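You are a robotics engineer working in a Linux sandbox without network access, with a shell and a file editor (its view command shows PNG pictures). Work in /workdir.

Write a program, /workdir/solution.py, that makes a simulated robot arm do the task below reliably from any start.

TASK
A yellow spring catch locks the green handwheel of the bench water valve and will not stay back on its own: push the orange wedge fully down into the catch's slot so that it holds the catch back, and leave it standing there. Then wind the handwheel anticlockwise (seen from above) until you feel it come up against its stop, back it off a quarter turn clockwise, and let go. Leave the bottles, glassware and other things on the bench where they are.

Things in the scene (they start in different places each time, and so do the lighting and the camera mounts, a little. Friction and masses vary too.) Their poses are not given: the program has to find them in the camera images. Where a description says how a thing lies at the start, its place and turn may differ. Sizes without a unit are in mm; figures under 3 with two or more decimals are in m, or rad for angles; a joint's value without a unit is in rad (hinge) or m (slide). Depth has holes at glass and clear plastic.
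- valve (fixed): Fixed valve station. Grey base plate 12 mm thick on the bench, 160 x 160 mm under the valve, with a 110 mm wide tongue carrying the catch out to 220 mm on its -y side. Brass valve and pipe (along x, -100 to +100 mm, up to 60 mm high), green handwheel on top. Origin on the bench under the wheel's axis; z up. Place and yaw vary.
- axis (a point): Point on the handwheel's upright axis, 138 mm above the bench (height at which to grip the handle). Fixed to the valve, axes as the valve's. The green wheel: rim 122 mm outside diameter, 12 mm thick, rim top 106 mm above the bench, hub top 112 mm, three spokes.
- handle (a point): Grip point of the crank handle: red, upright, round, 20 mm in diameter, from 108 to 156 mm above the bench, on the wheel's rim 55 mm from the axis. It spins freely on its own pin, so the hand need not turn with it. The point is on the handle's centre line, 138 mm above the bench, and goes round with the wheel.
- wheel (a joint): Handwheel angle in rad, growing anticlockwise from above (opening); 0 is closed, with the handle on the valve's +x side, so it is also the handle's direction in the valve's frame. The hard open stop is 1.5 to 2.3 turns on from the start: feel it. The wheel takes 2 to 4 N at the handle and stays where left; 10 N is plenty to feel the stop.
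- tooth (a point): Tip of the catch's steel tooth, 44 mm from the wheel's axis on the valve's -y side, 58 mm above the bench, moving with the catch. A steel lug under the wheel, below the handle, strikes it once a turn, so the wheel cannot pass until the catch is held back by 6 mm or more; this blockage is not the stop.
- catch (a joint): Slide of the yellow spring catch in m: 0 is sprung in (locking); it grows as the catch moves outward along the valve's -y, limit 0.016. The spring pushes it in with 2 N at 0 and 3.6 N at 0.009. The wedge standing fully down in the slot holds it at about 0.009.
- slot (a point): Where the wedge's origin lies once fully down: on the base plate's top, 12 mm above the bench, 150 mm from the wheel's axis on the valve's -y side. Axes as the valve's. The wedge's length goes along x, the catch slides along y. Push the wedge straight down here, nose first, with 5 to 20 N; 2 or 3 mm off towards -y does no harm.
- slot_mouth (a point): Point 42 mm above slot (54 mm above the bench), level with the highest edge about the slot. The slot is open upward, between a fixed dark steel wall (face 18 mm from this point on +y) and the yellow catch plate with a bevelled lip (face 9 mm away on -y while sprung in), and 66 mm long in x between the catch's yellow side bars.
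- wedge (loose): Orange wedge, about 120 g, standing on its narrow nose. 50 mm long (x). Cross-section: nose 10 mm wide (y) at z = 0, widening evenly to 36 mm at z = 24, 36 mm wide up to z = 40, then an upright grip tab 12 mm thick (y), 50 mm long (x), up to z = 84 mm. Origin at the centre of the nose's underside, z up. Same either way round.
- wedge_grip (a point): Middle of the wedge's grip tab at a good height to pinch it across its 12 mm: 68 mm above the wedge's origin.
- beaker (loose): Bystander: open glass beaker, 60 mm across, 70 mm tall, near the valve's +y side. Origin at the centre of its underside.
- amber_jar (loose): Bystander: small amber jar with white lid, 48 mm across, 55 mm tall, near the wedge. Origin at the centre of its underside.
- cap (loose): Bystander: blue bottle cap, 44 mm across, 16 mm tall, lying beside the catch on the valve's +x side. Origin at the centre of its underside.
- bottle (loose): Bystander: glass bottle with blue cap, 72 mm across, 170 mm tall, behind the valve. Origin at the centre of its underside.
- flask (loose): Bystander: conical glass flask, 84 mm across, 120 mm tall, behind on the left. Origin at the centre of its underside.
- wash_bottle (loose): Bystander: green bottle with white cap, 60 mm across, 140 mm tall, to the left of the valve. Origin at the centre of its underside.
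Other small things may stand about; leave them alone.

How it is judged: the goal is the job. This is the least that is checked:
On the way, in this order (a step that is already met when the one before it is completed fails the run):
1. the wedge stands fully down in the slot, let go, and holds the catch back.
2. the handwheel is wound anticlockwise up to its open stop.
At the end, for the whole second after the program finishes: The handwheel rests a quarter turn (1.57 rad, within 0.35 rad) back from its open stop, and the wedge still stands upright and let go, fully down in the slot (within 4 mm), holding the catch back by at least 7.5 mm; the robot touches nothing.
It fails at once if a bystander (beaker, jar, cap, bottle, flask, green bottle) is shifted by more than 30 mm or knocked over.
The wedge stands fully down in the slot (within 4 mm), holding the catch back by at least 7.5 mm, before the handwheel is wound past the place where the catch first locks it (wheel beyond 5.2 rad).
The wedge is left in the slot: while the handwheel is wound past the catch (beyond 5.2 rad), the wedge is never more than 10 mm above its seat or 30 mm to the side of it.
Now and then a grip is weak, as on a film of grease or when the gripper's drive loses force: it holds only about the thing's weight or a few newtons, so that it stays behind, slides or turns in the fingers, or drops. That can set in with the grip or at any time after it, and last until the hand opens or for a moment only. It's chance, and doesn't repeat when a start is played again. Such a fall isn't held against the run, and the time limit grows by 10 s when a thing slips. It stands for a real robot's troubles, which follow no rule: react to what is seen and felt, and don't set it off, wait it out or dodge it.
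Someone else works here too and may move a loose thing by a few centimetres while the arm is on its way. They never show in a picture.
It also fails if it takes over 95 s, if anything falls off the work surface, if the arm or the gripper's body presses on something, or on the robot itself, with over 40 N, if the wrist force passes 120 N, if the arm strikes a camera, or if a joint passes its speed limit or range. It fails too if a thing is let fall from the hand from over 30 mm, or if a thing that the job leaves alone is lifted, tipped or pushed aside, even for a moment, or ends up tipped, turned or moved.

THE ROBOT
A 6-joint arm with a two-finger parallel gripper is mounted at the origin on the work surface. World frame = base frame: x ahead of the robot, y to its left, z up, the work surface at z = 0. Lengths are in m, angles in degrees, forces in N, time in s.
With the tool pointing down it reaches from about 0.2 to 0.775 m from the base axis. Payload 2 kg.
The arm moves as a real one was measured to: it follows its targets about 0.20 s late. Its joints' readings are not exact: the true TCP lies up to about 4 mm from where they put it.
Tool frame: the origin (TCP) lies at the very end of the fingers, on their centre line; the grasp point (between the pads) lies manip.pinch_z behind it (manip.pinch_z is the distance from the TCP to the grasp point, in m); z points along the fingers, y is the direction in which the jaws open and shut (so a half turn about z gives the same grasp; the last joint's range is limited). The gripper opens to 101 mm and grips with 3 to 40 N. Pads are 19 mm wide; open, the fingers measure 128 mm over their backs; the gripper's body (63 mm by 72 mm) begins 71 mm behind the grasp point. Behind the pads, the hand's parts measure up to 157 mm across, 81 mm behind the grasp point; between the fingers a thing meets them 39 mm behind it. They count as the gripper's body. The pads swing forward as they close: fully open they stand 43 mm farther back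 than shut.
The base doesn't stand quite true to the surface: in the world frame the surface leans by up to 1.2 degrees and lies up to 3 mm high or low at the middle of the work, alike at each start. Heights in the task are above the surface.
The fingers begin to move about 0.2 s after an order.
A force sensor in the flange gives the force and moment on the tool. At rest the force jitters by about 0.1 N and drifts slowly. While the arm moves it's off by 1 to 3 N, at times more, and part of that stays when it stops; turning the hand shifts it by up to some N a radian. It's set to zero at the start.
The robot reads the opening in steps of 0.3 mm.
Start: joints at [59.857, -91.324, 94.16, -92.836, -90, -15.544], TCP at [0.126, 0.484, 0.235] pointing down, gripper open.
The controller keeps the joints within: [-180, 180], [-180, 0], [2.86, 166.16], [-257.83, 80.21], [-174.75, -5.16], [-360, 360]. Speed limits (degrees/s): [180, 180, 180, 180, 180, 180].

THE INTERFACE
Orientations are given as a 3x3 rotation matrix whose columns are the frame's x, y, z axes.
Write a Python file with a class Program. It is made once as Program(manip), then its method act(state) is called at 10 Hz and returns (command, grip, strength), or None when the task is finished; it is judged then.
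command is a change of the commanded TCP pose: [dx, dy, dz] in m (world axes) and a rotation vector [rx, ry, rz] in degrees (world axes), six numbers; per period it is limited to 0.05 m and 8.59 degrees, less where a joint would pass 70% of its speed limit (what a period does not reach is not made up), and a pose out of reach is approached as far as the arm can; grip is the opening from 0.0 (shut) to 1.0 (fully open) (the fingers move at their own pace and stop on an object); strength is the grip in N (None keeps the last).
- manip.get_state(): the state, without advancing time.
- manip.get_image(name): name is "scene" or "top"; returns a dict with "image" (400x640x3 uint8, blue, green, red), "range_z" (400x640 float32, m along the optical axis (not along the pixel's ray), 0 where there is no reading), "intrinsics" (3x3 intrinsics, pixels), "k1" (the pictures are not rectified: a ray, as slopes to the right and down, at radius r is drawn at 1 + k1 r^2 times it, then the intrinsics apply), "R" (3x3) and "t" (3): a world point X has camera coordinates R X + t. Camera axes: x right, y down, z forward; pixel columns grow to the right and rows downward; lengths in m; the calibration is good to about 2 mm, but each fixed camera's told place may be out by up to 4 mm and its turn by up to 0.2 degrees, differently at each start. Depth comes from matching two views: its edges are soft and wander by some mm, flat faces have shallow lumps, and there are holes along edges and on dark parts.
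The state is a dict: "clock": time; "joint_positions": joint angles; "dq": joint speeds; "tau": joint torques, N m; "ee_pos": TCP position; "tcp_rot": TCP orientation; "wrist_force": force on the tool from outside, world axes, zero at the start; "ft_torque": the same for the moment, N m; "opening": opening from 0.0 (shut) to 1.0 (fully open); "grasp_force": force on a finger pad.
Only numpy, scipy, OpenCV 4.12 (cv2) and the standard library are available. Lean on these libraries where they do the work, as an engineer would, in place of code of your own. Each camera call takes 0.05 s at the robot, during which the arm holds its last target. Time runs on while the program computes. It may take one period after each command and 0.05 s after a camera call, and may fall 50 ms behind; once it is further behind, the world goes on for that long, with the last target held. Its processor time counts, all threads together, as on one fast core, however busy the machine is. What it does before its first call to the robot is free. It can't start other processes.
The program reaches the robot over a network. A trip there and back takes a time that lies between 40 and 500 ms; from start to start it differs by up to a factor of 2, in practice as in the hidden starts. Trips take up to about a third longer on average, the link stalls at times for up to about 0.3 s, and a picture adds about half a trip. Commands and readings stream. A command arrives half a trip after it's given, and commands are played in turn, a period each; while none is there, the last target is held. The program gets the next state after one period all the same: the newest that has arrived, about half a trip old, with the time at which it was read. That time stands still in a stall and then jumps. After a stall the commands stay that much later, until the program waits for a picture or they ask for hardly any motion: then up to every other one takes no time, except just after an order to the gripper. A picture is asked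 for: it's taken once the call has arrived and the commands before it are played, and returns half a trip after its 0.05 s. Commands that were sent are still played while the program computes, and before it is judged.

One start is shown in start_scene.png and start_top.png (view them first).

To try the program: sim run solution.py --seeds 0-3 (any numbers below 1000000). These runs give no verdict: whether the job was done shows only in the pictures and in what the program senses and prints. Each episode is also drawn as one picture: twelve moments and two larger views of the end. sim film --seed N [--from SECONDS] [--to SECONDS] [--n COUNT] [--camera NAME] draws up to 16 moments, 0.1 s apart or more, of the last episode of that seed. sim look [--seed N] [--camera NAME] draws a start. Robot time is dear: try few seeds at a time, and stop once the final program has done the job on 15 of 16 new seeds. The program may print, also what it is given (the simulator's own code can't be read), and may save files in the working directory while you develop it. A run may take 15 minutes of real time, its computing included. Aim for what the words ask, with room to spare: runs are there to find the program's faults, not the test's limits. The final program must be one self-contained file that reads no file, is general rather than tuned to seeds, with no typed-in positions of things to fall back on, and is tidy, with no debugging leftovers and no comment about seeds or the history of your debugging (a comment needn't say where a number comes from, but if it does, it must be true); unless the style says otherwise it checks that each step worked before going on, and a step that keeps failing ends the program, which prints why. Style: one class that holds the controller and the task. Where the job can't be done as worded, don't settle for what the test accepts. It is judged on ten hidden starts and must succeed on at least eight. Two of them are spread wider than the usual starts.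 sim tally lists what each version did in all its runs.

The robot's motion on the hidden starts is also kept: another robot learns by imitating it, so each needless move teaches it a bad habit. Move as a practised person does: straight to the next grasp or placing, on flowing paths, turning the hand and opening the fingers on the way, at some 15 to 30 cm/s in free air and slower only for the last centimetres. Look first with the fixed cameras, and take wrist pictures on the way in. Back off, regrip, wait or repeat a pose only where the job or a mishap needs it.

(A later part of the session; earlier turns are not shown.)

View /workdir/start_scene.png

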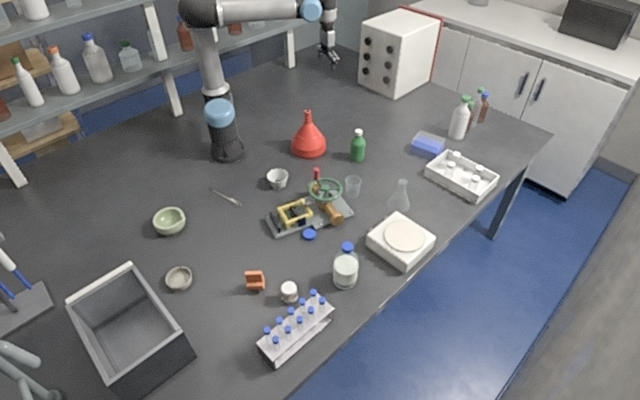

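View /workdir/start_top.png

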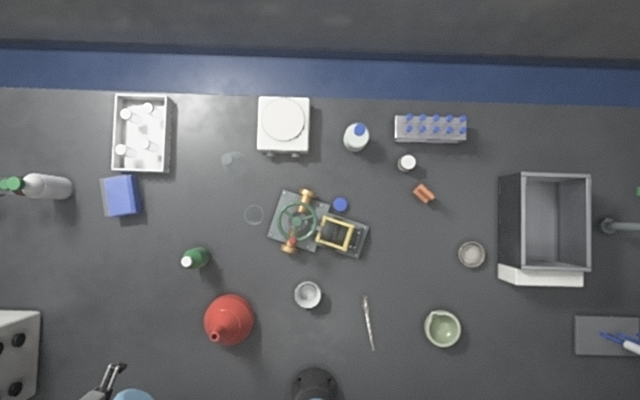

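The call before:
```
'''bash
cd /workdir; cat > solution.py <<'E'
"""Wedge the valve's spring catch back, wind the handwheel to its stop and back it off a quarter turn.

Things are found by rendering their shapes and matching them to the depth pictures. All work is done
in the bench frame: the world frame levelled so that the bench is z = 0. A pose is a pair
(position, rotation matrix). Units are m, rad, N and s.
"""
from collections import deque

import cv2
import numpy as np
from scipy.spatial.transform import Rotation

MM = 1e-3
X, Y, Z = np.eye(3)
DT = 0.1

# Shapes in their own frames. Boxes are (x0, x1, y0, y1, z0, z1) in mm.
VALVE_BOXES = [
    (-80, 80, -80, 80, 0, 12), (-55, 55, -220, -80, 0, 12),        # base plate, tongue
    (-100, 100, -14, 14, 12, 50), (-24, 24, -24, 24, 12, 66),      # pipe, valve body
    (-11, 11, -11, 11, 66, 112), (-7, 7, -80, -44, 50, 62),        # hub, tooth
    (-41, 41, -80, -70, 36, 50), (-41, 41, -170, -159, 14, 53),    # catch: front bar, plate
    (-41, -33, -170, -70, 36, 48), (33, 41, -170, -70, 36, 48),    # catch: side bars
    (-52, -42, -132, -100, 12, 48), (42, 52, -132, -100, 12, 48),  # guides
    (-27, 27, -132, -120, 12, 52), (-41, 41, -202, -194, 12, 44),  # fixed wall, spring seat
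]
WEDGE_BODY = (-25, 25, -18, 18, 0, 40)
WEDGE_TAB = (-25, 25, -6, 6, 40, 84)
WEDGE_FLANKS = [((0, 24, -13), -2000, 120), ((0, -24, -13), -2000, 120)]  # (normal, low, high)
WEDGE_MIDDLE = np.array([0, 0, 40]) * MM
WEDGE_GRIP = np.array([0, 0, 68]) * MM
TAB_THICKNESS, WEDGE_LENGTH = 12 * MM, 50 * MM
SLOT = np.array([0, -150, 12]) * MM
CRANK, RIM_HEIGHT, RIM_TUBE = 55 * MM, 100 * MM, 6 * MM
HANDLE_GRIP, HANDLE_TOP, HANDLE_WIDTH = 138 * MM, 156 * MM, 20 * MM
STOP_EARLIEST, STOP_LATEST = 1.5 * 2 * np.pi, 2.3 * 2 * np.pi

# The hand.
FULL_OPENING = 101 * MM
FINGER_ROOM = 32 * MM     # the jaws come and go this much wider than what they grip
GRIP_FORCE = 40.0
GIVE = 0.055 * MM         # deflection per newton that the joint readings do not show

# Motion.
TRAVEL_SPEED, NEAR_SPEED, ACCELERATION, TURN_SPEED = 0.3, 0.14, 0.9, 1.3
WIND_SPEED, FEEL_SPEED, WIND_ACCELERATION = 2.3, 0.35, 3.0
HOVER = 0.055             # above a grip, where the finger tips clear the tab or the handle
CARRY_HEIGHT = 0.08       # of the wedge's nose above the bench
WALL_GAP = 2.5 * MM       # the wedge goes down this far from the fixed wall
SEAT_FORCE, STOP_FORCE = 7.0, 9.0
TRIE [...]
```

```text
seed 0: ran (26.93 s, 0.28 s of it while the program computed)
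  peaks (forces smoothed over 0.04 s; joint_speed as a share of its limit): {'wrist_N': 56.66, 'joint_speed': 0.34}
  printed:
    /workdir/logs/l001.pkl
    seated [-3.0292 -0.7843 -2.2252] [ 7.713  -0.6134 56.7709]
    stop 1.602780851566558 48.79590243955779 [  3.8005  -3.69   123.897 ]
    final 1.5968618356822866 -0.259451730334922
    seated [-1.6143 -0.4712 -3.0703] [ 1.2627 -2.1418 57.2418]
    Done: the wedge holds the catch and the wheel is a quarter turn off its stop.
seed 1: ran (33.12 s, 0.36 s of it while the program computed)
  peaks (forces smoothed over 0.04 s; joint_speed as a share of its limit): {'wrist_N': 36.64, 'joint_speed': 0.41}
  printed:
    /workdir/logs/l001.pkl
    seated [-1.4779  1.4406 -2.2183] [-1.8692 -2.6004 57.2062]
    stop 1.8823953029482074 31.766115314126637 [ -0.5841  -1.4991 123.5377]
    final 1.5896512421832334 0.3072584421239799
    seated [-0.1821  1.3406 -0.9291] [-2.8539 -2.4025 57.1742]
    Done: the wedge holds the catch and the wheel is a quarter turn off its stop.
2 run
 5.02 [-333.3 -549.7  112.0] [-333.4 -538.8  167.2] F [   0.8   -0.1    1.5] g 44 o 44.0 f 0.0   dge/reach_wedge/travel/glide 
 5.12 [-333.3 -549.7  108.0] [-333.3 -544.8  147.9] F [   1.5   -0.2    0.7] g 44 o 44.0 f 0.0   dge/reach_wedge/travel/glide 
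 5.22 [-333.3 -549.7  105.0] [-333.3 -547.8  132.0] F [   0.5    0.9   -0.2] g 44 o 44.0 f 0.0  PIC seat_wedge/take_wedge/glide 
 5.52 [-333.3 -549.7   97.1] [-333.3 -549.6  110.0] F [  -0.1    0.0    0.3] g 44 o 44.0 f 0.0   seat_wedge/take_wedge/glide 
 5.62 [-333.3 -549.7   86.4] [-333.3 -549.8  108.1] F [  -0.6    0.6    0.1] g 44 o 44.0 f 0.0   seat_wedge/take_wedge/glide 
 5.72 [-333.3 -549.7   74.6] [-333.3 -549.8  104.8] F [  -0.7    0.2   -0.2] g 44 o 44.0 f 0.0   seat_wedge/take_wedge/glide 
 5.82 [-333.3 -549.7   63.9] [-333.3 -549.9   98.4] F [  -0.5    0.2   -0.3] g 44 o 44.0 f 0.0   seat_wedge/take_wedge/glide 
 5.92 [-333.3 -549.7   56.0] [-333.3 -550.0   89.4] F [  -0.7    0.9   -0.1] g 44 o 44.0 f 0.0   seat_wedge/take_wedge/glide 
 6.02 [-333.3 -549.7   53.0] [-333.3 -550.0   79.0] F [   0.2    0.7   -0.3] g 44 o 44.0 f 0.0   seat_wedge/take_wedge/glide 
 6.12 [-333.3 -549.7   53.0] [-333.3 -549.9   68.8] F [  -0.0    0.6   -0.3] g  0 o 44.0 f 0.0   seat_wedge/take_wedge/grip 
 6.22 [-333.3 -549.7   53.0] [-333.3 -549.8   61.0] F [   0.0    0.1    0.8] g  0 o 44.0 f 0.0   seat_wedge/take_wedge/grip 
 6.32 [-333.3 -549.7   53.0] [-333.3 -549.8   56.3] F [  -0.4   -0.3   -0.4] g  0 o 44.0 f 0.0   seat_wedge/take_wedge/grip 
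 6.42 [-333.3 -549.7   53.0] [-333.3 -549.7   54.2] F [  -0.1   -0.3    0.2] g  0 o 38.8 f 0.0   seat_wedge/take_wedge/grip 
 6.52 [-333.3 -549.7   53.0] [-333.3 -549.7   53.4] F [   0.1   -0.4    0.0] g  0 o 26.3 f 0.0   seat_wedge/take_wedge/grip 
 6.62 [-333.3 -549.7   53.0] [-333.3 -549.7   53.1] F [   0.4   -0.2    0.0] g  0 o 13.5 f 0.0   seat_wedge/take_wedge/grip 
 6.72 [-333.3 -549.7   53.0] [-333.3 -549.9   53.3] F [   0.5    0.7    4.2] g  0 o 11.1 f35.6   seat_wedge/take_wedge/grip 
 6.82 [-333.3 -549.7   57.0] [-333.3 -549.9   53.2] F [   0.4    0.9    4.5] g  0 o 11.1 f35.7   seat_wedge/carry_wedge/glide 
 6.92 [-333.3 -549.7   67.5] [-333.2 -549.9   53.3] F [   0.3    1.1    4.6] g  0 o 11.1 f35.7   seat_wedge/carry_wedge/glide 
 7.02 [-333.3 -549.7   82.1] [-333.3 -549.7   53.6] F [   0.7   -0.2   -1.1] g  0 o 11.1 f35.0   seat_wedge/carry_wedge/glide 
 7.12 [-333.3 -549.7   98.3] [-333.4 -549.6   56.9] F [  -0.3    0.8   -1.3] g  0 o 11.1 f35.0   seat_wedge/carry_wedge/glide 
 7.22 [-332.0 -548.2  113.7] [-333.4 -549.6   64.8] F [   0.5    0.0   -2.3] g  0 o 11.1 f35.0   seat_wedge/carry_wedge/glide 
 7.33 [-327.9 -543.4  125.9] [-333.3 -549.8   77.7] F [  -0.6   -0.8   -1.3] g  0 o 11.1 f35.0   seat_wedge/carry_wedge/glide 
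 7.42 [-321.4 -535.6  132.5] [-333.0 -549.7   90.9] F [  -0.4   -0.5   -1.8] g  0 o 11.1 f35.0   seat_wedge/carry_wedge/glide 
 7.52 [-312.5 -525.1  133.0] [-331.7 -548.3  105.4] F [  -0.6   -0.5   -0.5] g  0 o 11.1 f35.0   seat_wedge/carry_wedge/glide 
 7.62 [-301.5 -512.1  133.0] [-328.6 -544.6  117.9] F [  -0.9   -0.6   -1.9] g  0 o 11.1 f35.0   seat_wedge/carry_wedge/glide 
 7.72 [-288.8 -497.0  133.0] [-323.1 -538.2  126.3] F [  -0.1   -0.9    0.1] g  0 o 11.1 f35.0   seat_wedge/carry_wedge/glide 
 7.82 [-274.4 -480.1  133.0] [-315.4 -529.0  130.3] F [  -1.5   -0.4    0.8] g  0 o 11.1 f35.0   seat_wedge/carry_wedge/glide 
 7.92 [-258.6 -461.4  133.0] [-305.6 -517.4  131.9] F [  -1.9   -1.4   -0.3] g  0 o 11.1 f35.0   seat_wedge/carry_wedge/glide 
 8.02 [-241.7 -441.4  133.0] [-293.7 -503.6  132.5] F [  -0.8    0.2    0.0] g  0 o 11.1 f35.0   seat_wedge/carry_wedge/glide 
 8.12 [-223.9 -420.4  133.0] [-280.2 -487.7  132.7] F [  -0.5   -0.5   -0.8] g  0 o 11.1 f35.0   seat_wedge/carry_wedge/glide 
 8.22 [-205.4 -398.5  133.0] [-265.1 -470.2  132.9] F [  -0.3   -0.1   -3.1] g  0 o 11.1 f35.0   seat_wedge/carry_wedge/glide 
 8.32 [-186.4 -376.1  133.0] [-248.8 -451.2  132.9] F [  -2.1   -1.2   -1.1] g  0 o 11.1 f35.0   seat_wedge/carry_wedge/glide 
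 8.42 [-167.2 -353.4  133.0] [-231.5 -430.9  132.9] F [  -1.0   -1.2    0.3] g  0 o 11.1 f35.0   seat_wedge/carry_wedge/glide 
 8.53 [-148.0 -330.6  133.0] [-212.6 -408.6  132.9] F [  -2.0   -0.9   -1.9] g  0 o 11.1 f35.0   seat_wedge/carry_wedge/glide 
 8.62 [-129.0 -308.2  133.0] [-196.1 -389.1  132.9] F [  -1.2   -0.2   -2.6] g  0 o 11.1 f35.0   seat_wedge/carry_wedge/glide 
 8.72 [-110.5 -286.3  133.0] [-177.3 -367.1  132.9] F [  -2.4   -1.1   -2.1] g  0 o 11.1 f35.0   seat_wedge/carry_wedge/glide 
 8.82 [ -92.6 -265.2  133.0] [-158.4 -344.8  133.0] F [  -2.3   -2.4   -1.2] g  0 o 11.1 f35.0   seat_wedge/carry_wedge/glide 
 8.92 [ -75.7 -245.1  133.0] [-139.5 -322.4  133.0] F [  -4.2    0.2   -2.0] g  0 o 11.1 f35.0   seat_wedge/carry_wedge/glide 
 9.02 [ -59.9 -226.5  133.0] [-120.9 -300.4  133.0] F [  -3.8   -2.1   -2.4] g  0 o 11.1 f35.0   seat_wedge/carry_wedge/glide 
 9.12 [ -45.4 -209.4  133.0] [-102.8 -279.0  133.0] F [  -3.4   -0.9   -0.5] g  0 o 11.1 f35.0   seat_wedge/carry_wedge/glide 
 9.22 [ -32.6 -194.2  133.0] [ -85.5 -258.4  133.1] F [  -2.6   -0.7   -0.2] g  0 o 11.1 f35.0   seat_wedge/carry_wedge/glide 
 9.32 [ -21.5 -181.2  133.0] [ -69.3 -239.0  133.0] F [  -3.1   -0.6   -1.4] g  0 o 11.1 f35.0   seat_wedge/carry_wedge/glide 
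 9.42 [ -12.6 -170.6  133.0] [ -54.2 -221.1  133.0] F [  -3.8    0.1   -1.7] g  0 o 11.1 f35.0   seat_wedge/carry_wedge/glide 
 9.52 [  -5.9 -162.6  133.0] [ -40.7 -204.8  133.0] F [  -4.2    0.1   -1.1] g  0 o 11.1 f35.0   seat_wedge/carry_wedge/glide 
 9.62 [  -1.7 -157.7  133.0] [ -28.8 -190.5  133.0] F [  -4.5    0.0   -0.5] g  0 o 11.1 f35.0   seat_wedge/carry_wedge/glide 
 9.72 [  -0.2 -156.0  133.0] [ -18.9 -178.5  133.0] F [  -4.0   -0.3   -0.7] g  0 o 11.1 f35.0   seat_wedge/carry_wedge/glide 
 9.82 [  -0.2 -156.0  133.0] [ -11.0 -169.1  132.9] F [  -3.1   -0.4   -0.3] g  0 o 11.1 f35.0   eat_wedge/carry_wedge/settle 
 9.92 [  -0.2 -156.0  133.0] [  -5.6 -162.5  132.9] F [  -4.3    0.2   -1.3] g  0 o 11.1 f35.0   eat_wedge/carry_wedge/settle 
10.02 [   2.1 -157.6  133.0] [  -2.5 -158.7  132.8] F [  -3.9    0.3   -1.5] g  0 o 11.1 f35.0  PIC seat_wedge/carry_wedge/glide 
10.26 [   6.4 -160.7  133.0] [  -0.5 -156.2  132.8] F [  -3.8   -0.5   -1.1] g  0 o 11.1 f35.0   seat_wedge/carry_wedge/glide 
10.36 [   8.7 -162.3  133.0] [   0.0 -156.4  132.9] F [  -4.0   -0.5   -1.0] g  0 o 11.1 f35.0   seat_wedge/carry_wedge/glide 
10.46 [   8.7 -162.3  130.0] [   1.8 -157.5  132.9] F [  -0.1    0.0    0.4] g  0 o 11.1 f35.0   seat_wedge/push_wedge 
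10.56 [   8.7 -162.3  124.0] [   4.6 -159.5  132.9] F [  -0.5   -0.3   -0.7] g  0 o 11.1 f35.0   seat_wedge/push_wedge 
10.66 [   8.7 -162.3  116.0] [   6.9 -161.1  132.4] F [  -0.3   -0.2    0.2] g  0 o 11.1 f35.0   seat_wedge/push_wedge 
10.76 [   8.7 -162.3  108.0] [   8.0 -161.9  130.1] F [  -0.5   -0.1   -0.1] g  0 o 11.1 f35.0   seat_wedge/push_wedge 
10.86 [   8.7 -162.3  100.0] [   8.4 -162.2  125.4] F [   0.1    0.6    0.9] g  0 o 11.1 f35.0   seat_wedge/push_wedge 
10.96 [   8.7 -162.3   92.0] [   8.6 -162.3  119.0] F [  -0.0    0.2    1.3] g  0 o 11.1 f35.0   seat_wedge/push_wedge 
11.06 [   8.7 -162.3   84.0] [   8.7 -162.3  111.5] F [  -0.9    0.3    0.7] g  0 o 11.1 f35.0   seat_wedge/push_wedge 
11.16 [   8.7 -162.3   77.9] [   8.7 -162.4  103.7] F [  -0.1   -0.6   -0.1] g  0 o 11.1 f35.0   seat_wedge/push_wedge 
11.26 [   8.7 -162.3   73.9] [   8.7 -162.4   95.8] F [   0.3   -0.2    0.5] g  0 o 11.1 f35.0   seat_wedge/push_wedge 
11.36 [   8.7 -162.3   71.3] [   8.8 -162.0   88.3] F [   0.7    2.7    2.5] g  0 o 11.1 f35.3   seat_wedge/push_wedge 
11.46 [   8.7 -162.3   69.6] [   8.8 -161.9   81.8] F [   0.0    2.8    3.2] g  0 o 11.1 f35.4   seat_wedge/push_wedge 
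11.56 [   8.7 -162.3   68.5] [   8.8 -161.8   76.9] F [  -0.2    3.5    3.5] g  0 o 11.1 f35.5   seat_wedge/push_wedge 
11.66 [   8.7 -162.3   67.8] [   8.7 -161.7   73.3] F [  -0.4    2.8    0.9] g  0 o 11.1 f35.1   seat_wedge/push_wedge 
11.76 [   8.7 -162.3   67.4] [   8.7 -161.7   70.9] F [   0.2    3.3    0.7] g  0 o 11.1 f35.1   seat_wedge/push_wedge 
11.85 [   8.7 -162.3   67.0] [   8.7 -161.8   69.5] F [  -0.6    3.0    1.4] g  0 o 11.1 f35.1   seat_wedge/push_wedge 
11.96 [   8.7 -162.3   66.6] [   8.7 -161.8   68.3] F [  -0.0    3.0    1.3] g  0 o 11.1 f35.1   seat_wedge/push_wedge 
12.06 [   8.7 -162.3   66.2] [   8.7 -161.8   67.6] F [  -0.1    3.1    1.4] g  0 o 11.1 f35.1   seat_wedge/push_wedge 
12.16 [   8.7 -162.3   65.8] [   8.7 -161.8   67.1] F [   0.1    3.1    1.2] g  0 o 11.1 f35.1   seat_wedge/push_wedge 
12.26 [   8.7 -162.3   65.4] [   8.7 -161.8   66.7] F [  -0.1    3.5    1.4] g  0 o 11.1 f35.1   seat_wedge/push_wedge 
12.36 [   8.7 -162.3   65.0] [   8.7 -161.8   66.2] F [  -0.0    3.3    1.3] g  0 o 11.1 f35.1   seat_wedge/push_wedge 
12.45 [   8.7 -162.3   64.6] [   8.7 -161.8   65.9] F [  -0.3    3.1    1.7] g  0 o 11.1 f35.1   seat_wedge/push_wedge 
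12.56 [   8.7 -162.3   64.2] [   8.7 -161.8   65.4] F [  -0.0    3.2    1.7] g  0 o 11.1 f35.1   seat_wedge/push_wedge 
12.66 [   8.7 -162.3   63.8] [   8.7 -161.8   65.0] F [  -0.5    3.7    1.9] g  0 o 11.1 f35.1   seat_wedge/push_wedge 
12.76 [   8.7 -162.3   64.8] [   8.7 -161.8   64.8] F [  -2.4    4.4    7.3] g  0 o 11.1 f35.9   seat_wedge/push_wedge 
12.86 [   8.7 -162.3   64.8] [   8.9 -161.9   64.8] F [  -3.4    4.4   10.8] g 44 o 11.1 f36.4   seat_wedge/release 
12.96 [   8.7 -162.3   64.8] [   8.9 -161.9   64.8] F [  -2.6    4.1    9.4] g 44 o 11.1 f36.4   seat_wedge/release 
13.06 ang [ -71.0  -71.0] rad [ 152.8  152.3  -58.2] Frtz [  -3.6   -1.1    5.3] g 52 o 11.1 f35.7   work_wheel/take_handle/glide 
13.16 ang [ -71.0  -71.0] rad [ 152.8  152.4  -58.2] Frtz [   0.3   -1.0    1.7] g 52 o 14.2 f 0.0   work_wheel/take_handle/glide 
13.26 ang [ -71.0  -71.0] rad [ 152.8  152.8  -57.7] Frtz [  -0.3   -0.0    1.3] g 52 o 26.7 f 0.0   work_wheel/take_handle/glide 
13.36 ang [ -71.0  -71.1] rad [ 152.8  152.8  -54.6] Frtz [   0.4    0.1    0.8] g 52 o 39.5 f 0.0   work_wheel/take_handle/glide 
13.46 ang [ -71.0  -71.1] rad [ 152.7  152.8  -47.0] Frtz [   0.5   -0.2    0.8] g 52 o 51.3 f 0.0   work_wheel/take_handle/glide 
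13.56 ang [ -71.4  -71.0] rad [ 147.8  152.8  -34.8] Frtz [   0.7   -0.4    1.0] g 52 o 52.0 f 0.0   work_wheel/take_handle/glide 
13.66 ang [ -72.4  -70.9] rad [ 136.1  152.9  -19.1] Frtz [   0.7    0.8    0.9] g 52 o 52.0 f 0.0   work_wheel/take_handle/glide 
13.76 ang [ -74.1  -70.9] rad [ 119.1  152.2   -1.5] Frtz [   0.8    0.6    0.8] g 52 o 52.0 f 0.0   work_wheel/take_handle/glide 
13.86 ang [ -77.1  -71.2] rad [  98.4  148.6   16.0] Frtz [   0.7    0.3   -0.5] g 52 o 52.0 f 0.0   work_wheel/take_handle/glide 
13.96 ang [ -82.4  -71.8] rad [  75.7  140.0   31.7] Frtz [  -0.3   -0.1    1.9] g 52 o 52.0 f 0.0   work_wheel/take_handle/glide 
14.06 ang [ -92.7  -73.1] rad [  53.3  126.2   43.5] Frtz [   1.1    0.1    1.5] g 52 o 52.0 f 0.0   work_wheel/take_handle/glide 
14.16 ang [-115.0  -75.3] rad [  35.0  108.1   50.2] Frtz [   0.2    0.7    2.9] g 52 o 52.0 f 0.0   work_wheel/take_handle/glide 
14.26 ang [-155.6  -78.9] rad [  28.7   87.1   53.2] Frtz [   1.4   -0.8    2.7] g 52 o 52.0 f 0.0   work_wheel/take_handle/glide 
14.36 ang [ 171.8  -85.6] rad [  36.2   65.1   54.3] Frtz [   0.4   -0.9    1.3] g 52 o 52.0 f 0.0   work_wheel/take_handle/glide 
14.46 ang [ 157.4  -99.0] rad [  46.8   44.5   54.8] Frtz [  -1.2   -0.6    0.3] g 52 o 52.0 f 0.0   work_wheel/take_handle/glide 
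14.56 ang [ 151.8 -127.7] rad [  53.7   30.2   54.9] Frtz [  -0.5   -0.8    0.4] g 52 o 52.0 f 0.0   work_wheel/take_handle/glide 
14.66 ang [ 151.0 -168.3] rad [  55.0   29.4   54.3] Frtz [  -0.3    0.5    1.3] g 52 o 52.0 f 0.0   work_wheel/take_handle/glide 
14.76 ang [ 151.0  167.2] rad [  55.0   38.0   50.7] Frtz [  -0.1   -0.6    1.2] g 52 o 52.0 f 0.0   work_wheel/take_handle/glide 
14.86 ang [ 151.0  156.9] rad [  55.0   46.5   43.1] Frtz [   0.4    0.0    2.4] g 52 o 52.0 f 0.0   work_wheel/take_handle/glide 
14.96 ang [ 151.0  153.0] rad [  55.0   51.4   32.4] Frtz [   0.1    1.1    1.1] g 52 o 52.0 f 0.0   work_wheel/take_handle/glide 
15.06 ang [ 151.0  151.7] rad [  55.0   53.5   20.8] Frtz [   0.1   -0.5    1.3] g  0 o 52.0 f 0.0   work_wheel/take_handle/grip 
15.16 ang [ 151.0  151.3] rad [  55.0   54.5   10.9] Frtz [  -0.1    0.3   -0.6] g  0 o 52.0 f 0.0   work_wheel/take_handle/grip 
15.26 ang [ 151.0  151.2] rad [  55.0   54.8    4.5] Frtz [  -0.4   -0.3   -1.1] g  0 o 52.0 f 0.0   work_wheel/take_handle/grip 
15.36 ang [ 151.0  151.1] rad [  55.0   54.9    1.7] Frtz [  -0.4    0.2    0.0] g  0 o 48.9 f 0.0   work_wheel/take_handle/grip 
15.46 ang [ 151.0  151.0] rad [  55.0   55.0    0.6] Frtz [  -0.2    0.3    0.4] g  0 o 36.4 f 0.0   work_wheel/take_handle/grip 
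15.53 ang [ 151.0  151.1] rad [  55.0   55.0    0.3] Frtz [  -0.0    0.1    0.1] g  0 o 26.7 f 0.0   work_wheel/take_handle/grip 
15.66 ang [ 151.0  151.0] rad [  55.0   54.6    0.5] Frtz [  -1.2    1.4    5.2] g  0 o 18.7 f35.0   work_wheel/take_handle/grip 
15.76 ang [ 152.8  151.0] rad [  55.0   55.0   -0.2] Frtz [  -0.9    1.6    5.4] g  0 o 18.7 f35.0  PIC work_wheel/wind_to_stop 
16.02 ang [ 156.2  151.0] rad [  55.1   55.1   -0.3] Frtz [  -1.0    1.7    5.7] g  0 o 18.7 f35.0   work_wheel/wind_to_stop 
16.12 ang [ 161.4  151.2] rad [  55.1   55.0   -0.2] Frtz [  -1.4   -1.3    2.1] g  0 o 18.7 f34.8   work_wheel/wind_to_stop 
16.22 ang [ 168.2  152.4] rad [  55.2   55.0   -0.1] Frtz [  -0.5   -1.5    0.5] g  0 o 18.7 f34.7   work_wheel/wind_to_stop 
16.32 ang [ 176.8  155.0] rad [  55.4   55.0   -0.1] Frtz [   0.1   -3.1   -0.1] g  0 o 18.4 f34.8   work_wheel/wind_to_stop 
16.42 ang [-172.9  158.7] rad [  55.5   55.0   -0.0] Frtz [   1.8   -2.6   -0.4] g  0 o 18.4 f34.9   work_wheel/wind_to_stop 
16.52 ang [-160.8  164.1] rad [  55.7   54.8   -0.1] Frtz [   4.7   -2.8    0.6] g  0 o 18.4 f34.9   work_wheel/wind_to_stop 
< truncated lines 131-161 >
...tz [  12.6   -3.7    6.4] g  0 o 18.4 f36.3   work_wheel/wind_to_stop 
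19.72 ang [ -99.1 -151.0] rad [  55.9   54.4   -0.2] Frtz [  12.9   -3.8    7.1] g  0 o 18.4 f36.5   work_wheel/wind_to_stop 
19.82 ang [ -86.6 -137.7] rad [  55.8   54.4   -0.3] Frtz [  11.3   -2.5    6.2] g  0 o 18.4 f36.4   work_wheel/wind_to_stop 
19.92 ang [ -75.9 -124.4] rad [  55.6   54.4   -0.2] Frtz [  10.1   -3.4    4.4] g  0 o 18.4 f36.2   work_wheel/wind_to_stop 
20.01 ang [ -66.6 -112.3] rad [  55.4   54.5   -0.1] Frtz [   8.5   -3.6    2.1] g  0 o 18.4 f36.1   work_wheel/wind_to_stop 
20.12 ang [ -59.0  -97.3] rad [  55.3   54.6   -0.1] Frtz [   5.4   -4.0    1.7] g  0 o 18.4 f35.9   work_wheel/wind_to_stop 
20.22 ang [ -52.9  -86.6] rad [  55.2   54.7   -0.1] Frtz [   3.7   -3.9    1.0] g  0 o 18.4 f35.8   work_wheel/wind_to_stop 
20.32 ang [ -48.2  -76.1] rad [  55.1   54.8   -0.0] Frtz [   2.9   -3.1    0.3] g  0 o 18.4 f35.8   work_wheel/wind_to_stop 
20.42 ang [ -44.9  -67.2] rad [  55.1   54.9   -0.0] Frtz [   1.4   -2.2    0.5] g  0 o 18.4 f35.8   work_wheel/wind_to_stop 
20.52 ang [ -42.9  -59.6] rad [  55.0   54.9    0.0] Frtz [   0.6   -2.6    2.2] g  0 o 18.4 f35.8   work_wheel/wind_to_stop 
20.62 ang [ -40.9  -53.7] rad [  55.0   55.0   -0.0] Frtz [   0.7   -3.5    1.5] g  0 o 18.4 f35.9   work_wheel/wind_to_stop 
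20.72 ang [ -38.9  -49.0] rad [  55.0   55.0    0.0] Frtz [  -0.0   -2.8    3.2] g  0 o 18.4 f35.9   work_wheel/wind_to_stop 
20.81 ang [ -36.9  -46.0] rad [  55.0   55.0   -0.1] Frtz [  -0.2   -3.0    2.7] g  0 o 18.4 f35.9   work_wheel/wind_to_stop 
20.91 ang [ -34.9  -43.4] rad [  55.0   55.0   -0.0] Frtz [  -0.7   -3.2    1.8] g  0 o 18.4 f35.9   work_wheel/wind_to_stop 
21.02 ang [ -32.9  -41.0] rad [  55.0   55.0   -0.0] Frtz [  -0.3   -2.4    2.2] g  0 o 18.4 f35.9   work_wheel/wind_to_stop 
21.12 ang [ -30.9  -38.9] rad [  55.0   55.1   -0.0] Frtz [  -0.4   -2.6    1.6] g  0 o 18.4 f35.9   work_wheel/wind_to_stop 
21.21 ang [ -28.8  -37.1] rad [  55.0   55.0   -0.0] Frtz [  -0.1   -2.5    1.3] g  0 o 18.4 f35.9   work_wheel/wind_to_stop 
21.32 ang [ -26.8  -34.9] rad [  55.0   55.0   -0.1] Frtz [  -0.7   -2.7    1.6] g  0 o 18.4 f35.9   work_wheel/wind_to_stop 
21.42 ang [ -24.8  -32.9] rad [  55.0   55.0   -0.0] Frtz [  -0.5   -2.2    1.7] g  0 o 18.4 f35.9   work_wheel/wind_to_stop 
21.52 ang [ -22.8  -30.9] rad [  55.0   55.0   -0.0] Frtz [  -0.9   -2.3    1.2] g  0 o 18.4 f35.9   work_wheel/wind_to_stop 
21.62 ang [ -20.8  -29.0] rad [  55.0   55.0   -0.1] Frtz [  -0.6   -2.6    1.3] g  0 o 18.4 f35.9   work_wheel/wind_to_stop 
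21.72 ang [ -18.8  -26.9] rad [  55.0   55.1   -0.0] Frtz [  -0.5   -2.6    1.4] g  0 o 18.4 f35.8   work_wheel/wind_to_stop 
21.82 ang [ -16.8  -24.9] rad [  55.0   55.0   -0.1] Frtz [  -0.1   -1.8    1.4] g  0 o 18.4 f35.8   work_wheel/wind_to_stop 
21.92 ang [ -14.8  -22.9] rad [  55.0   55.1   -0.0] Frtz [  -0.9   -2.7    1.2] g  0 o 18.4 f35.8   work_wheel/wind_to_stop 
22.02 ang [ -12.8  -20.9] rad [  55.0   55.0   -0.0] Frtz [  -0.6   -2.6    0.4] g  0 o 18.4 f35.8   work_wheel/wind_to_stop 
22.11 ang [ -10.8  -19.1] rad [  55.0   55.0   -0.0] Frtz [  -0.2   -2.0    0.7] g  0 o 18.4 f35.8   work_wheel/wind_to_stop 
22.22 ang [  -8.8  -16.9] rad [  55.0   55.0   -0.0] Frtz [  -0.1   -2.3    0.9] g  0 o 18.4 f35.8   work_wheel/wind_to_stop 
22.32 ang [  -6.8  -14.9] rad [  55.0   55.0   -0.1] Frtz [   0.2   -2.8    0.9] g  0 o 18.4 f35.8   work_wheel/wind_to_stop 
22.42 ang [  -4.8  -13.0] rad [  55.0   55.0   -0.0] Frtz [  -0.3   -2.5    0.7] g  0 o 18.4 f35.8   work_wheel/wind_to_stop 
22.52 ang [  -2.8  -10.9] rad [  55.0   55.0   -0.0] Frtz [  -0.3   -2.8    1.1] g  0 o 18.4 f35.8   work_wheel/wind_to_stop 
22.62 ang [  -0.8   -9.0] rad [  55.0   55.0   -0.0] Frtz [  -0.3   -2.1    1.0] g  0 o 18.4 f35.8   work_wheel/wind_to_stop 
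22.72 ang [   1.2   -7.0] rad [  55.0   55.1   -0.0] Frtz [  -0.3   -2.4    0.6] g  0 o 18.4 f35.8   work_wheel/wind_to_stop 
22.82 ang [   3.2   -4.8] rad [  55.0   55.0   -0.0] Frtz [   0.3   -2.4    0.8] g  0 o 18.4 f35.8   work_wheel/wind_to_stop 
22.92 ang [   5.2   -3.0] rad [  55.0   55.0   -0.0] Frtz [   0.3   -1.9    0.7] g  0 o 18.4 f35.8   work_wheel/wind_to_stop 
23.02 ang [   7.2   -1.0] rad [  55.0   55.0   -0.0] Frtz [  -0.2   -1.6    0.7] g  0 o 18.4 f35.8   work_wheel/wind_to_stop 
23.12 ang [   9.3    1.0] rad [  55.0   55.0   -0.0] Frtz [  -0.4   -2.1    0.2] g  0 o 18.4 f35.7   work_wheel/wind_to_stop 
23.22 ang [  11.3    3.0] rad [  55.0   55.0   -0.1] Frtz [   0.7   -2.5    0.3] g  0 o 18.4 f35.7   work_wheel/wind_to_stop 
23.31 ang [  13.3    4.9] rad [  55.0   55.0   -0.0] Frtz [   0.1   -2.6    0.6] g  0 o 18.4 f35.7   work_wheel/wind_to_stop 
23.42 ang [  15.3    7.0] rad [  55.0   55.0   -0.0] Frtz [   0.3   -2.2    0.3] g  0 o 18.4 f35.7   work_wheel/wind_to_stop 
23.51 ang [  17.3    8.9] rad [  55.0   55.0   -0.0] Frtz [   0.4   -2.2    0.3] g  0 o 18.4 f35.7   work_wheel/wind_to_stop 
23.62 ang [  19.3   11.0] rad [  55.0   55.0   -0.0] Frtz [   0.2   -2.3    0.3] g  0 o 18.4 f35.7   work_wheel/wind_to_stop 
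23.72 ang [  21.3   13.1] rad [  55.0   55.0   -0.0] Frtz [  -0.1   -2.6    0.0] g  0 o 18.4 f35.7   work_wheel/wind_to_stop 
23.81 ang [  23.3   14.8] rad [  55.0   55.0   -0.0] Frtz [   0.1   -2.9    0.2] g  0 o 18.4 f35.7   work_wheel/wind_to_stop 
23.92 ang [  25.3   17.1] rad [  55.0   55.0   -0.0] Frtz [  -0.1   -2.6   -0.1] g  0 o 18.4 f35.7   work_wheel/wind_to_stop 
24.02 ang [  27.3   19.0] rad [  55.0   55.0   -0.0] Frtz [   0.2   -1.7   -0.4] g  0 o 18.4 f35.7   work_wheel/wind_to_stop 
24.11 ang [  29.3   20.9] rad [  55.0   55.0   -0.0] Frtz [  -0.2   -2.2   -0.2] g  0 o 18.4 f35.7   work_wheel/wind_to_stop 
24.22 ang [  31.3   23.1] rad [  55.0   55.0    0.0] Frtz [  -0.0   -1.7    0.2] g  0 o 18.4 f35.7   work_wheel/wind_to_stop 
24.32 ang [  33.3   25.1] rad [  55.0   55.0   -0.0] Frtz [  -0.2   -2.8    0.1] g  0 o 18.4 f35.7   work_wheel/wind_to_stop 
24.42 ang [  35.3   27.1] rad [  55.0   55.0    0.0] Frtz [   0.1   -2.0   -0.2] g  0 o 18.4 f35.7   work_wheel/wind_to_stop 
24.52 ang [  37.3   29.0] rad [  55.0   55.0    0.0] Frtz [   0.8   -2.1   -0.7] g  0 o 18.4 f35.7   work_wheel/wind_to_stop 
24.62 ang [  39.3   31.1] rad [  55.0   55.0   -0.0] Frtz [   0.4   -2.2   -0.5] g  0 o 18.4 f35.7   work_wheel/wind_to_stop 
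24.72 ang [  41.3   33.1] rad [  55.0   55.0   -0.0] Frtz [   0.6   -1.7   -0.1] g  0 o 18.4 f35.7   work_wheel/wind_to_stop 
24.82 ang [  43.3   35.1] rad [  55.0   55.0    0.0] Frtz [   0.2   -2.1   -0.3] g  0 o 18.4 f35.7   work_wheel/wind_to_stop 
24.92 ang [  45.3   37.1] rad [  55.0   55.0   -0.0] Frtz [   0.3   -2.1   -0.3] g  0 o 18.4 f35.7   work_wheel/wind_to_stop 
25.02 ang [  47.4   39.1] rad [  55.0   55.0    0.0] Frtz [   0.3   -2.7   -0.2] g  0 o 18.4 f35.6   work_wheel/wind_to_stop 
25.12 ang [  49.4   41.2] rad [  55.0   55.0    0.0] Frtz [   0.6   -2.6    0.1] g  0 o 18.4 f35.6   work_wheel/wind_to_stop 
25.22 ang [  51.4   43.1] rad [  55.0   55.0   -0.0] Frtz [   0.8   -1.9    0.1] g  0 o 18.4 f35.6   work_wheel/wind_to_stop 
25.32 ang [  53.4   45.2] rad [  55.0   54.9   -0.0] Frtz [   0.7   -2.3    0.0] g  0 o 18.4 f35.6   work_wheel/wind_to_stop 
25.42 ang [  55.4   47.2] rad [  55.0   55.0   -0.0] Frtz [   0.1   -1.8   -0.2] g  0 o 18.4 f35.6   work_wheel/wind_to_stop 
25.51 ang [  57.4   49.0] rad [  55.0   55.0   -0.0] Frtz [   0.9   -2.2   -1.0] g  0 o 18.4 f35.6   work_wheel/wind_to_stop 
25.62 ang [  59.4   51.2] rad [  55.0   54.9    0.0] Frtz [   0.6   -2.3   -0.8] g  0 o 18.4 f35.6   work_wheel/wind_to_stop 
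25.72 ang [  61.4   53.2] rad [  55.0   55.0    0.0] Frtz [   0.8   -2.5   -0.9] g  0 o 18.4 f35.6   work_wheel/wind_to_stop 
25.82 ang [  63.4   55.2] rad [  55.0   55.0   -0.0] Frtz [   0.6   -1.7   -0.6] g  0 o 18.4 f35.6   work_wheel/wind_to_stop 
25.91 ang [  65.4   57.1] rad [  55.0   55.0    0.0] Frtz [   0.8   -1.9   -0.9] g  0 o 18.4 f35.6   work_wheel/wind_to_stop 
26.02 ang [  67.4   59.2] rad [  55.0   55.0    0.0] Frtz [   0.2   -2.4   -0.5] g  0 o 18.4 f35.6   work_wheel/wind_to_stop 
26.11 ang [  69.4   61.1] rad [  55.0   55.0    0.0] Frtz [   0.2   -2.6   -0.9] g  0 o 18.4 f35.6   work_wheel/wind_to_stop 
26.22 ang [  71.4   63.3] rad [  55.0   54.9    0.0] Frtz [   0.8   -2.2   -0.9] g  0 o 18.4 f35.6   work_wheel/wind_to_stop 
26.31 ang [  73.4   65.1] rad [  55.0   55.0    0.0] Frtz [   0.4   -2.9   -1.0] g  0 o 18.4 f35.6   work_wheel/wind_to_stop 
26.42 ang [  75.4   67.3] rad [  55.0   55.0    0.0] Frtz [  -0.1   -2.0   -1.0] g  0 o 18.4 f35.6   work_wheel/wind_to_stop 
26.52 ang [  77.4   69.3] rad [  55.0   55.0    0.0] Frtz [   0.4   -2.6   -1.0] g  0 o 18.4 f35.6   work_wheel/wind_to_stop 
26.62 ang [  79.4   71.3] rad [  55.0   55.0    0.0] Frtz [   0.5   -2.4   -1.0] g  0 o 18.4 f35.6   work_wheel/wind_to_stop 
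26.71 ang [  81.4   73.2] rad [  55.0   55.0    0.0] Frtz [   0.2   -1.7   -0.3] g  0 o 18.4 f35.6   work_wheel/wind_to_stop 
26.80 ang [  83.5   75.0] rad [  55.0   55.0    0.0] Frtz [  -0.2   -1.9   -0.2] g  0 o 18.4 f35.6   work_wheel/wind_to_stop 
26.80 ang [  83.5   75.0] rad [  55.0   55.0    0.0] Frtz [  -0.2   -1.9   -0.2] g  0 o 18.4 f35.6   work_wheel/wind_to_stop 
27.02 ang [  85.5   79.3] rad [  55.0   55.0    0.0] Frtz [   0.6   -1.9   -0.8] g  0 o 18.4 f35.6   work_wheel/wind_to_stop 
27.11 ang [  87.5   80.6] rad [  55.0   55.0    0.0] Frtz [  -0.2   -2.2   -0.7] g  0 o 18.4 f35.6   work_wheel/wind_to_stop 
27.22 ang [  89.5   82.4] rad [  55.0   55.0   -0.0] Frtz [   0.0   -2.5   -0.8] g  0 o 18.4 f35.6   work_wheel/wind_to_stop 
27.32 ang [  91.5   84.3] rad [  55.0   54.9    0.0] Frtz [   0.3   -2.2   -0.7] g  0 o 18.4 f35.6   work_wheel/wind_to_stop 
27.42 ang [  93.5   86.2] rad [  55.0   55.0    0.0] Frtz [   0.7   -2.2   -0.9] g  0 o 18.4 f35.6   work_wheel/wind_to_stop 
27.52 ang [  95.5   88.1] rad [  55.0   55.0    0.0] Frtz [   0.1   -2.0   -0.6] g  0 o 18.4 f35.6   work_wheel/wind_to_stop 
27.62 ang [  97.5   90.1] rad [  55.0   55.0    0.0] Frtz [   0.6   -2.2   -0.4] g  0 o 18.4 f35.6   work_wheel/wind_to_stop 
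27.72 ang [  99.5   92.1] rad [  55.0   55.0    0.0] Frtz [   0.8   -2.1   -0.7] g  0 o 18.4 f35.6   work_wheel/wind_to_stop 
27.82 ang [ 101.5   94.1] rad [  55.0   55.0    0.0] Frtz [   0.6   -1.9   -0.3] g  0 o 18.4 f35.6   work_wheel/wind_to_stop 
27.92 ang [ 103.5   96.1] rad [  55.0   55.0   -0.0] Frtz [   0.7   -1.9   -1.2] g  0 o 18.4 f35.6   work_wheel/wind_to_stop 
28.02 ang [ 105.5   98.3] rad [  55.0   54.9    0.0] Frtz [   0.7   -2.4   -0.8] g  0 o 18.4 f35.6   work_wheel/wind_to_stop 
28.12 ang [ 107.5  100.1] rad [  55.0   55.0   -0.0] Frtz [   0.4   -2.6   -0.6] g  0 o 18.4 f35.6   work_wheel/wind_to_stop 
28.22 ang [ 109.5  102.1] rad [  55.0   55.0    0.0] Frtz [   0.9   -2.7   -1.1] g  0 o 18.4 f35.6   work_wheel/wind_to_stop 
28.32 ang [ 111.5  104.1] rad [  55.0   55.0    0.0] Frtz [  -0.1   -2.6   -0.8] g  0 o 18.4 f35.6   work_wheel/wind_to_stop 
28.42 ang [ 113.5  106.2] rad [  55.0   55.0    0.0] Frtz [  -0.3   -2.1   -0.8] g  0 o 18.4 f35.6   work_wheel/wind_to_stop 
28.52 ang [ 115.5  108.4] rad [  55.0   55.0    0.0] Frtz [  -0.0   -2.2   -0.4] g  0 o 18.4 f35.6   work_wheel/wind_to_stop 
28.62 ang [ 109.8  109.5] rad [  55.0   54.9    0.2] Frtz [   0.3  -14.2   -7.8] g  0 o 18.4 f35.7   work_wheel/wind_to_stop 
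28.72 ang [ 109.8  110.2] rad [  55.0   54.9    0.4] Frtz [   1.1  -28.6  -15.1] g  0 o 18.4 f36.5   work_wheel/wind_to_stop 
28.82 ang [ 109.8  110.3] rad [  55.0   54.9    0.5] Frtz [   1.4  -31.8  -16.9] g  0 o 18.4 f36.9   work_wheel/wind_to_stop 
28.91 ang [ 109.8  109.8] rad [  55.0   55.0    0.4] Frtz [   1.6  -18.9   -8.5] g  0 o 18.4 f38.0   work_wheel/wind_to_stop 
29.02 ang [ 108.7  109.3] rad [  55.0   55.0    0.3] Frtz [   1.3  -11.1   -3.4] g  0 o 18.4 f38.6   work_wheel/wind_to 
29.12 ang [ 105.4  109.2] rad [  55.1   54.9    0.2] Frtz [   1.3   -8.1   -1.5] g  0 o 18.4 f38.9   work_wheel/wind_to 
29.22 ang [ 100.4  109.0] rad [  55.1   55.0    0.2] Frtz [   1.1   -5.1    0.0] g  0 o 18.4 f39.1   work_wheel/wind_to 
29.32 ang [  93.8  108.7] rad [  55.2   55.0    0.0] Frtz [   0.4    2.6    3.7] g  0 o 18.4 f39.5   work_wheel/wind_to 
29.42 ang [  86.2  106.4] rad [  55.3   55.0    0.0] Frtz [   0.5    2.4    2.7] g  0 o 18.4 f39.5   work_wheel/wind_to 
29.52 ang [  77.7  102.4] rad [  55.4   54.9   -0.0] Frtz [   0.2    2.7    2.5] g  0 o 18.4 f39.4   work_wheel/wind_to 
29.62 ang [  68.8   96.9] rad [  55.4   54.9   -0.0] Frtz [  -0.2    2.8    1.5] g  0 o 18.4 f39.4   work_wheel/wind_to 
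29.71 ang [  59.7   90.7] rad [  55.4   54.9   -0.0] Frtz [   0.2    2.4    1.8] g  0 o 18.4 f39.4   work_wheel/wind_to 
29.82 ang [  50.8   82.3] rad [  55.4   54.9   -0.0] Frtz [   0.7    3.4    1.0] g  0 o 18.4 f39.4   work_wheel/wind_to 
29.92 ang [  42.3   73.9] rad [  55.4   54.9   -0.0] Frtz [   0.2    3.2    1.7] g  0 o 18.4 f39.4   work_wheel/wind_to 
30.02 ang [  34.7   65.2] rad [  55.3   54.9   -0.0] Frtz [   1.7    2.8    1.3] g  0 o 18.4 f39.3   work_wheel/wind_to 
30.12 ang [  28.2   56.4] rad [  55.2   54.9    0.0] Frtz [   1.7    3.6    2.1] g  0 o 18.4 f39.3   work_wheel/wind_to 
30.22 ang [  23.1   47.9] rad [  55.1   54.9    0.0] Frtz [   2.8    3.3    1.3] g  0 o 18.4 f39.3   work_wheel/wind_to 
30.31 ang [  19.8   40.6] rad [  55.1   54.9    0.0] Frtz [   1.9    3.0    1.6] g  0 o 18.4 f39.3   work_wheel/wind_to 
30.42 ang [  18.7   33.0] rad [  55.0   54.9    0.0] Frtz [   2.7    2.4    1.0] g  0 o 18.4 f39.3   work_wheel/wind_to 
30.52 ang [  18.7   27.2] rad [  55.0   55.0    0.0] Frtz [   1.1    2.2    1.3] g  0 o 18.4 f39.3   work_wheel/wind_to 
30.62 ang [  18.7   23.1] rad [  55.0   55.0    0.0] Frtz [   0.7    1.7    1.9] g 52 o 18.4 f39.3   work_wheel/release 
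30.73 ang [  18.7   20.5] rad [  55.0   55.0    0.1] Frtz [   0.3    2.4    1.3] g 52 o 18.4 f39.3   work_wheel/release 
30.82 ang [  18.7   19.6] rad [  55.0   55.0    0.0] Frtz [  -0.0    2.0    1.4] g 52 o 18.4 f39.3   work_wheel/glide 
30.92 ang [  18.7   19.2] rad [  55.0   54.9   -0.1] Frtz [   0.1    0.0   -0.6] g 52 o 21.5 f 0.0   work_wheel/glide 
31.02 ang [  18.7   18.7] rad [  55.0   54.9    0.6] Frtz [  -0.3   -0.0   -0.6] g 52 o 35.0 f 0.0   work_wheel/glide 
31.12 ang [  18.7   18.7] rad [  55.0   54.9    3.4] Frtz [   0.0    0.2   -0.6] g 52 o 46.8 f 0.0   work_wheel/glide 
31.22 ang [  18.7   18.7] rad [  55.0   55.0   10.5] Frtz [  -0.4    0.2   -0.1] g 52 o 52.0 f 0.0   work_wheel/glide 
31.32 ang [  18.7   18.7] rad [  55.0   55.1   20.9] Frtz [  -0.5    0.4   -0.4] g 52 o 52.0 f 0.0   work_wheel/glide 
31.42 ang [  18.7   18.7] rad [  55.0   55.2   32.5] Frtz [  -0.4   -0.2    1.3] g 52 o 52.0 f 0.0   work_wheel/settle 
31.52 ang [  18.7   18.6] rad [  55.0   55.3   42.7] Frtz [  -0.4    0.6    0.3] g 52 o 52.0 f 0.0  PIC
```

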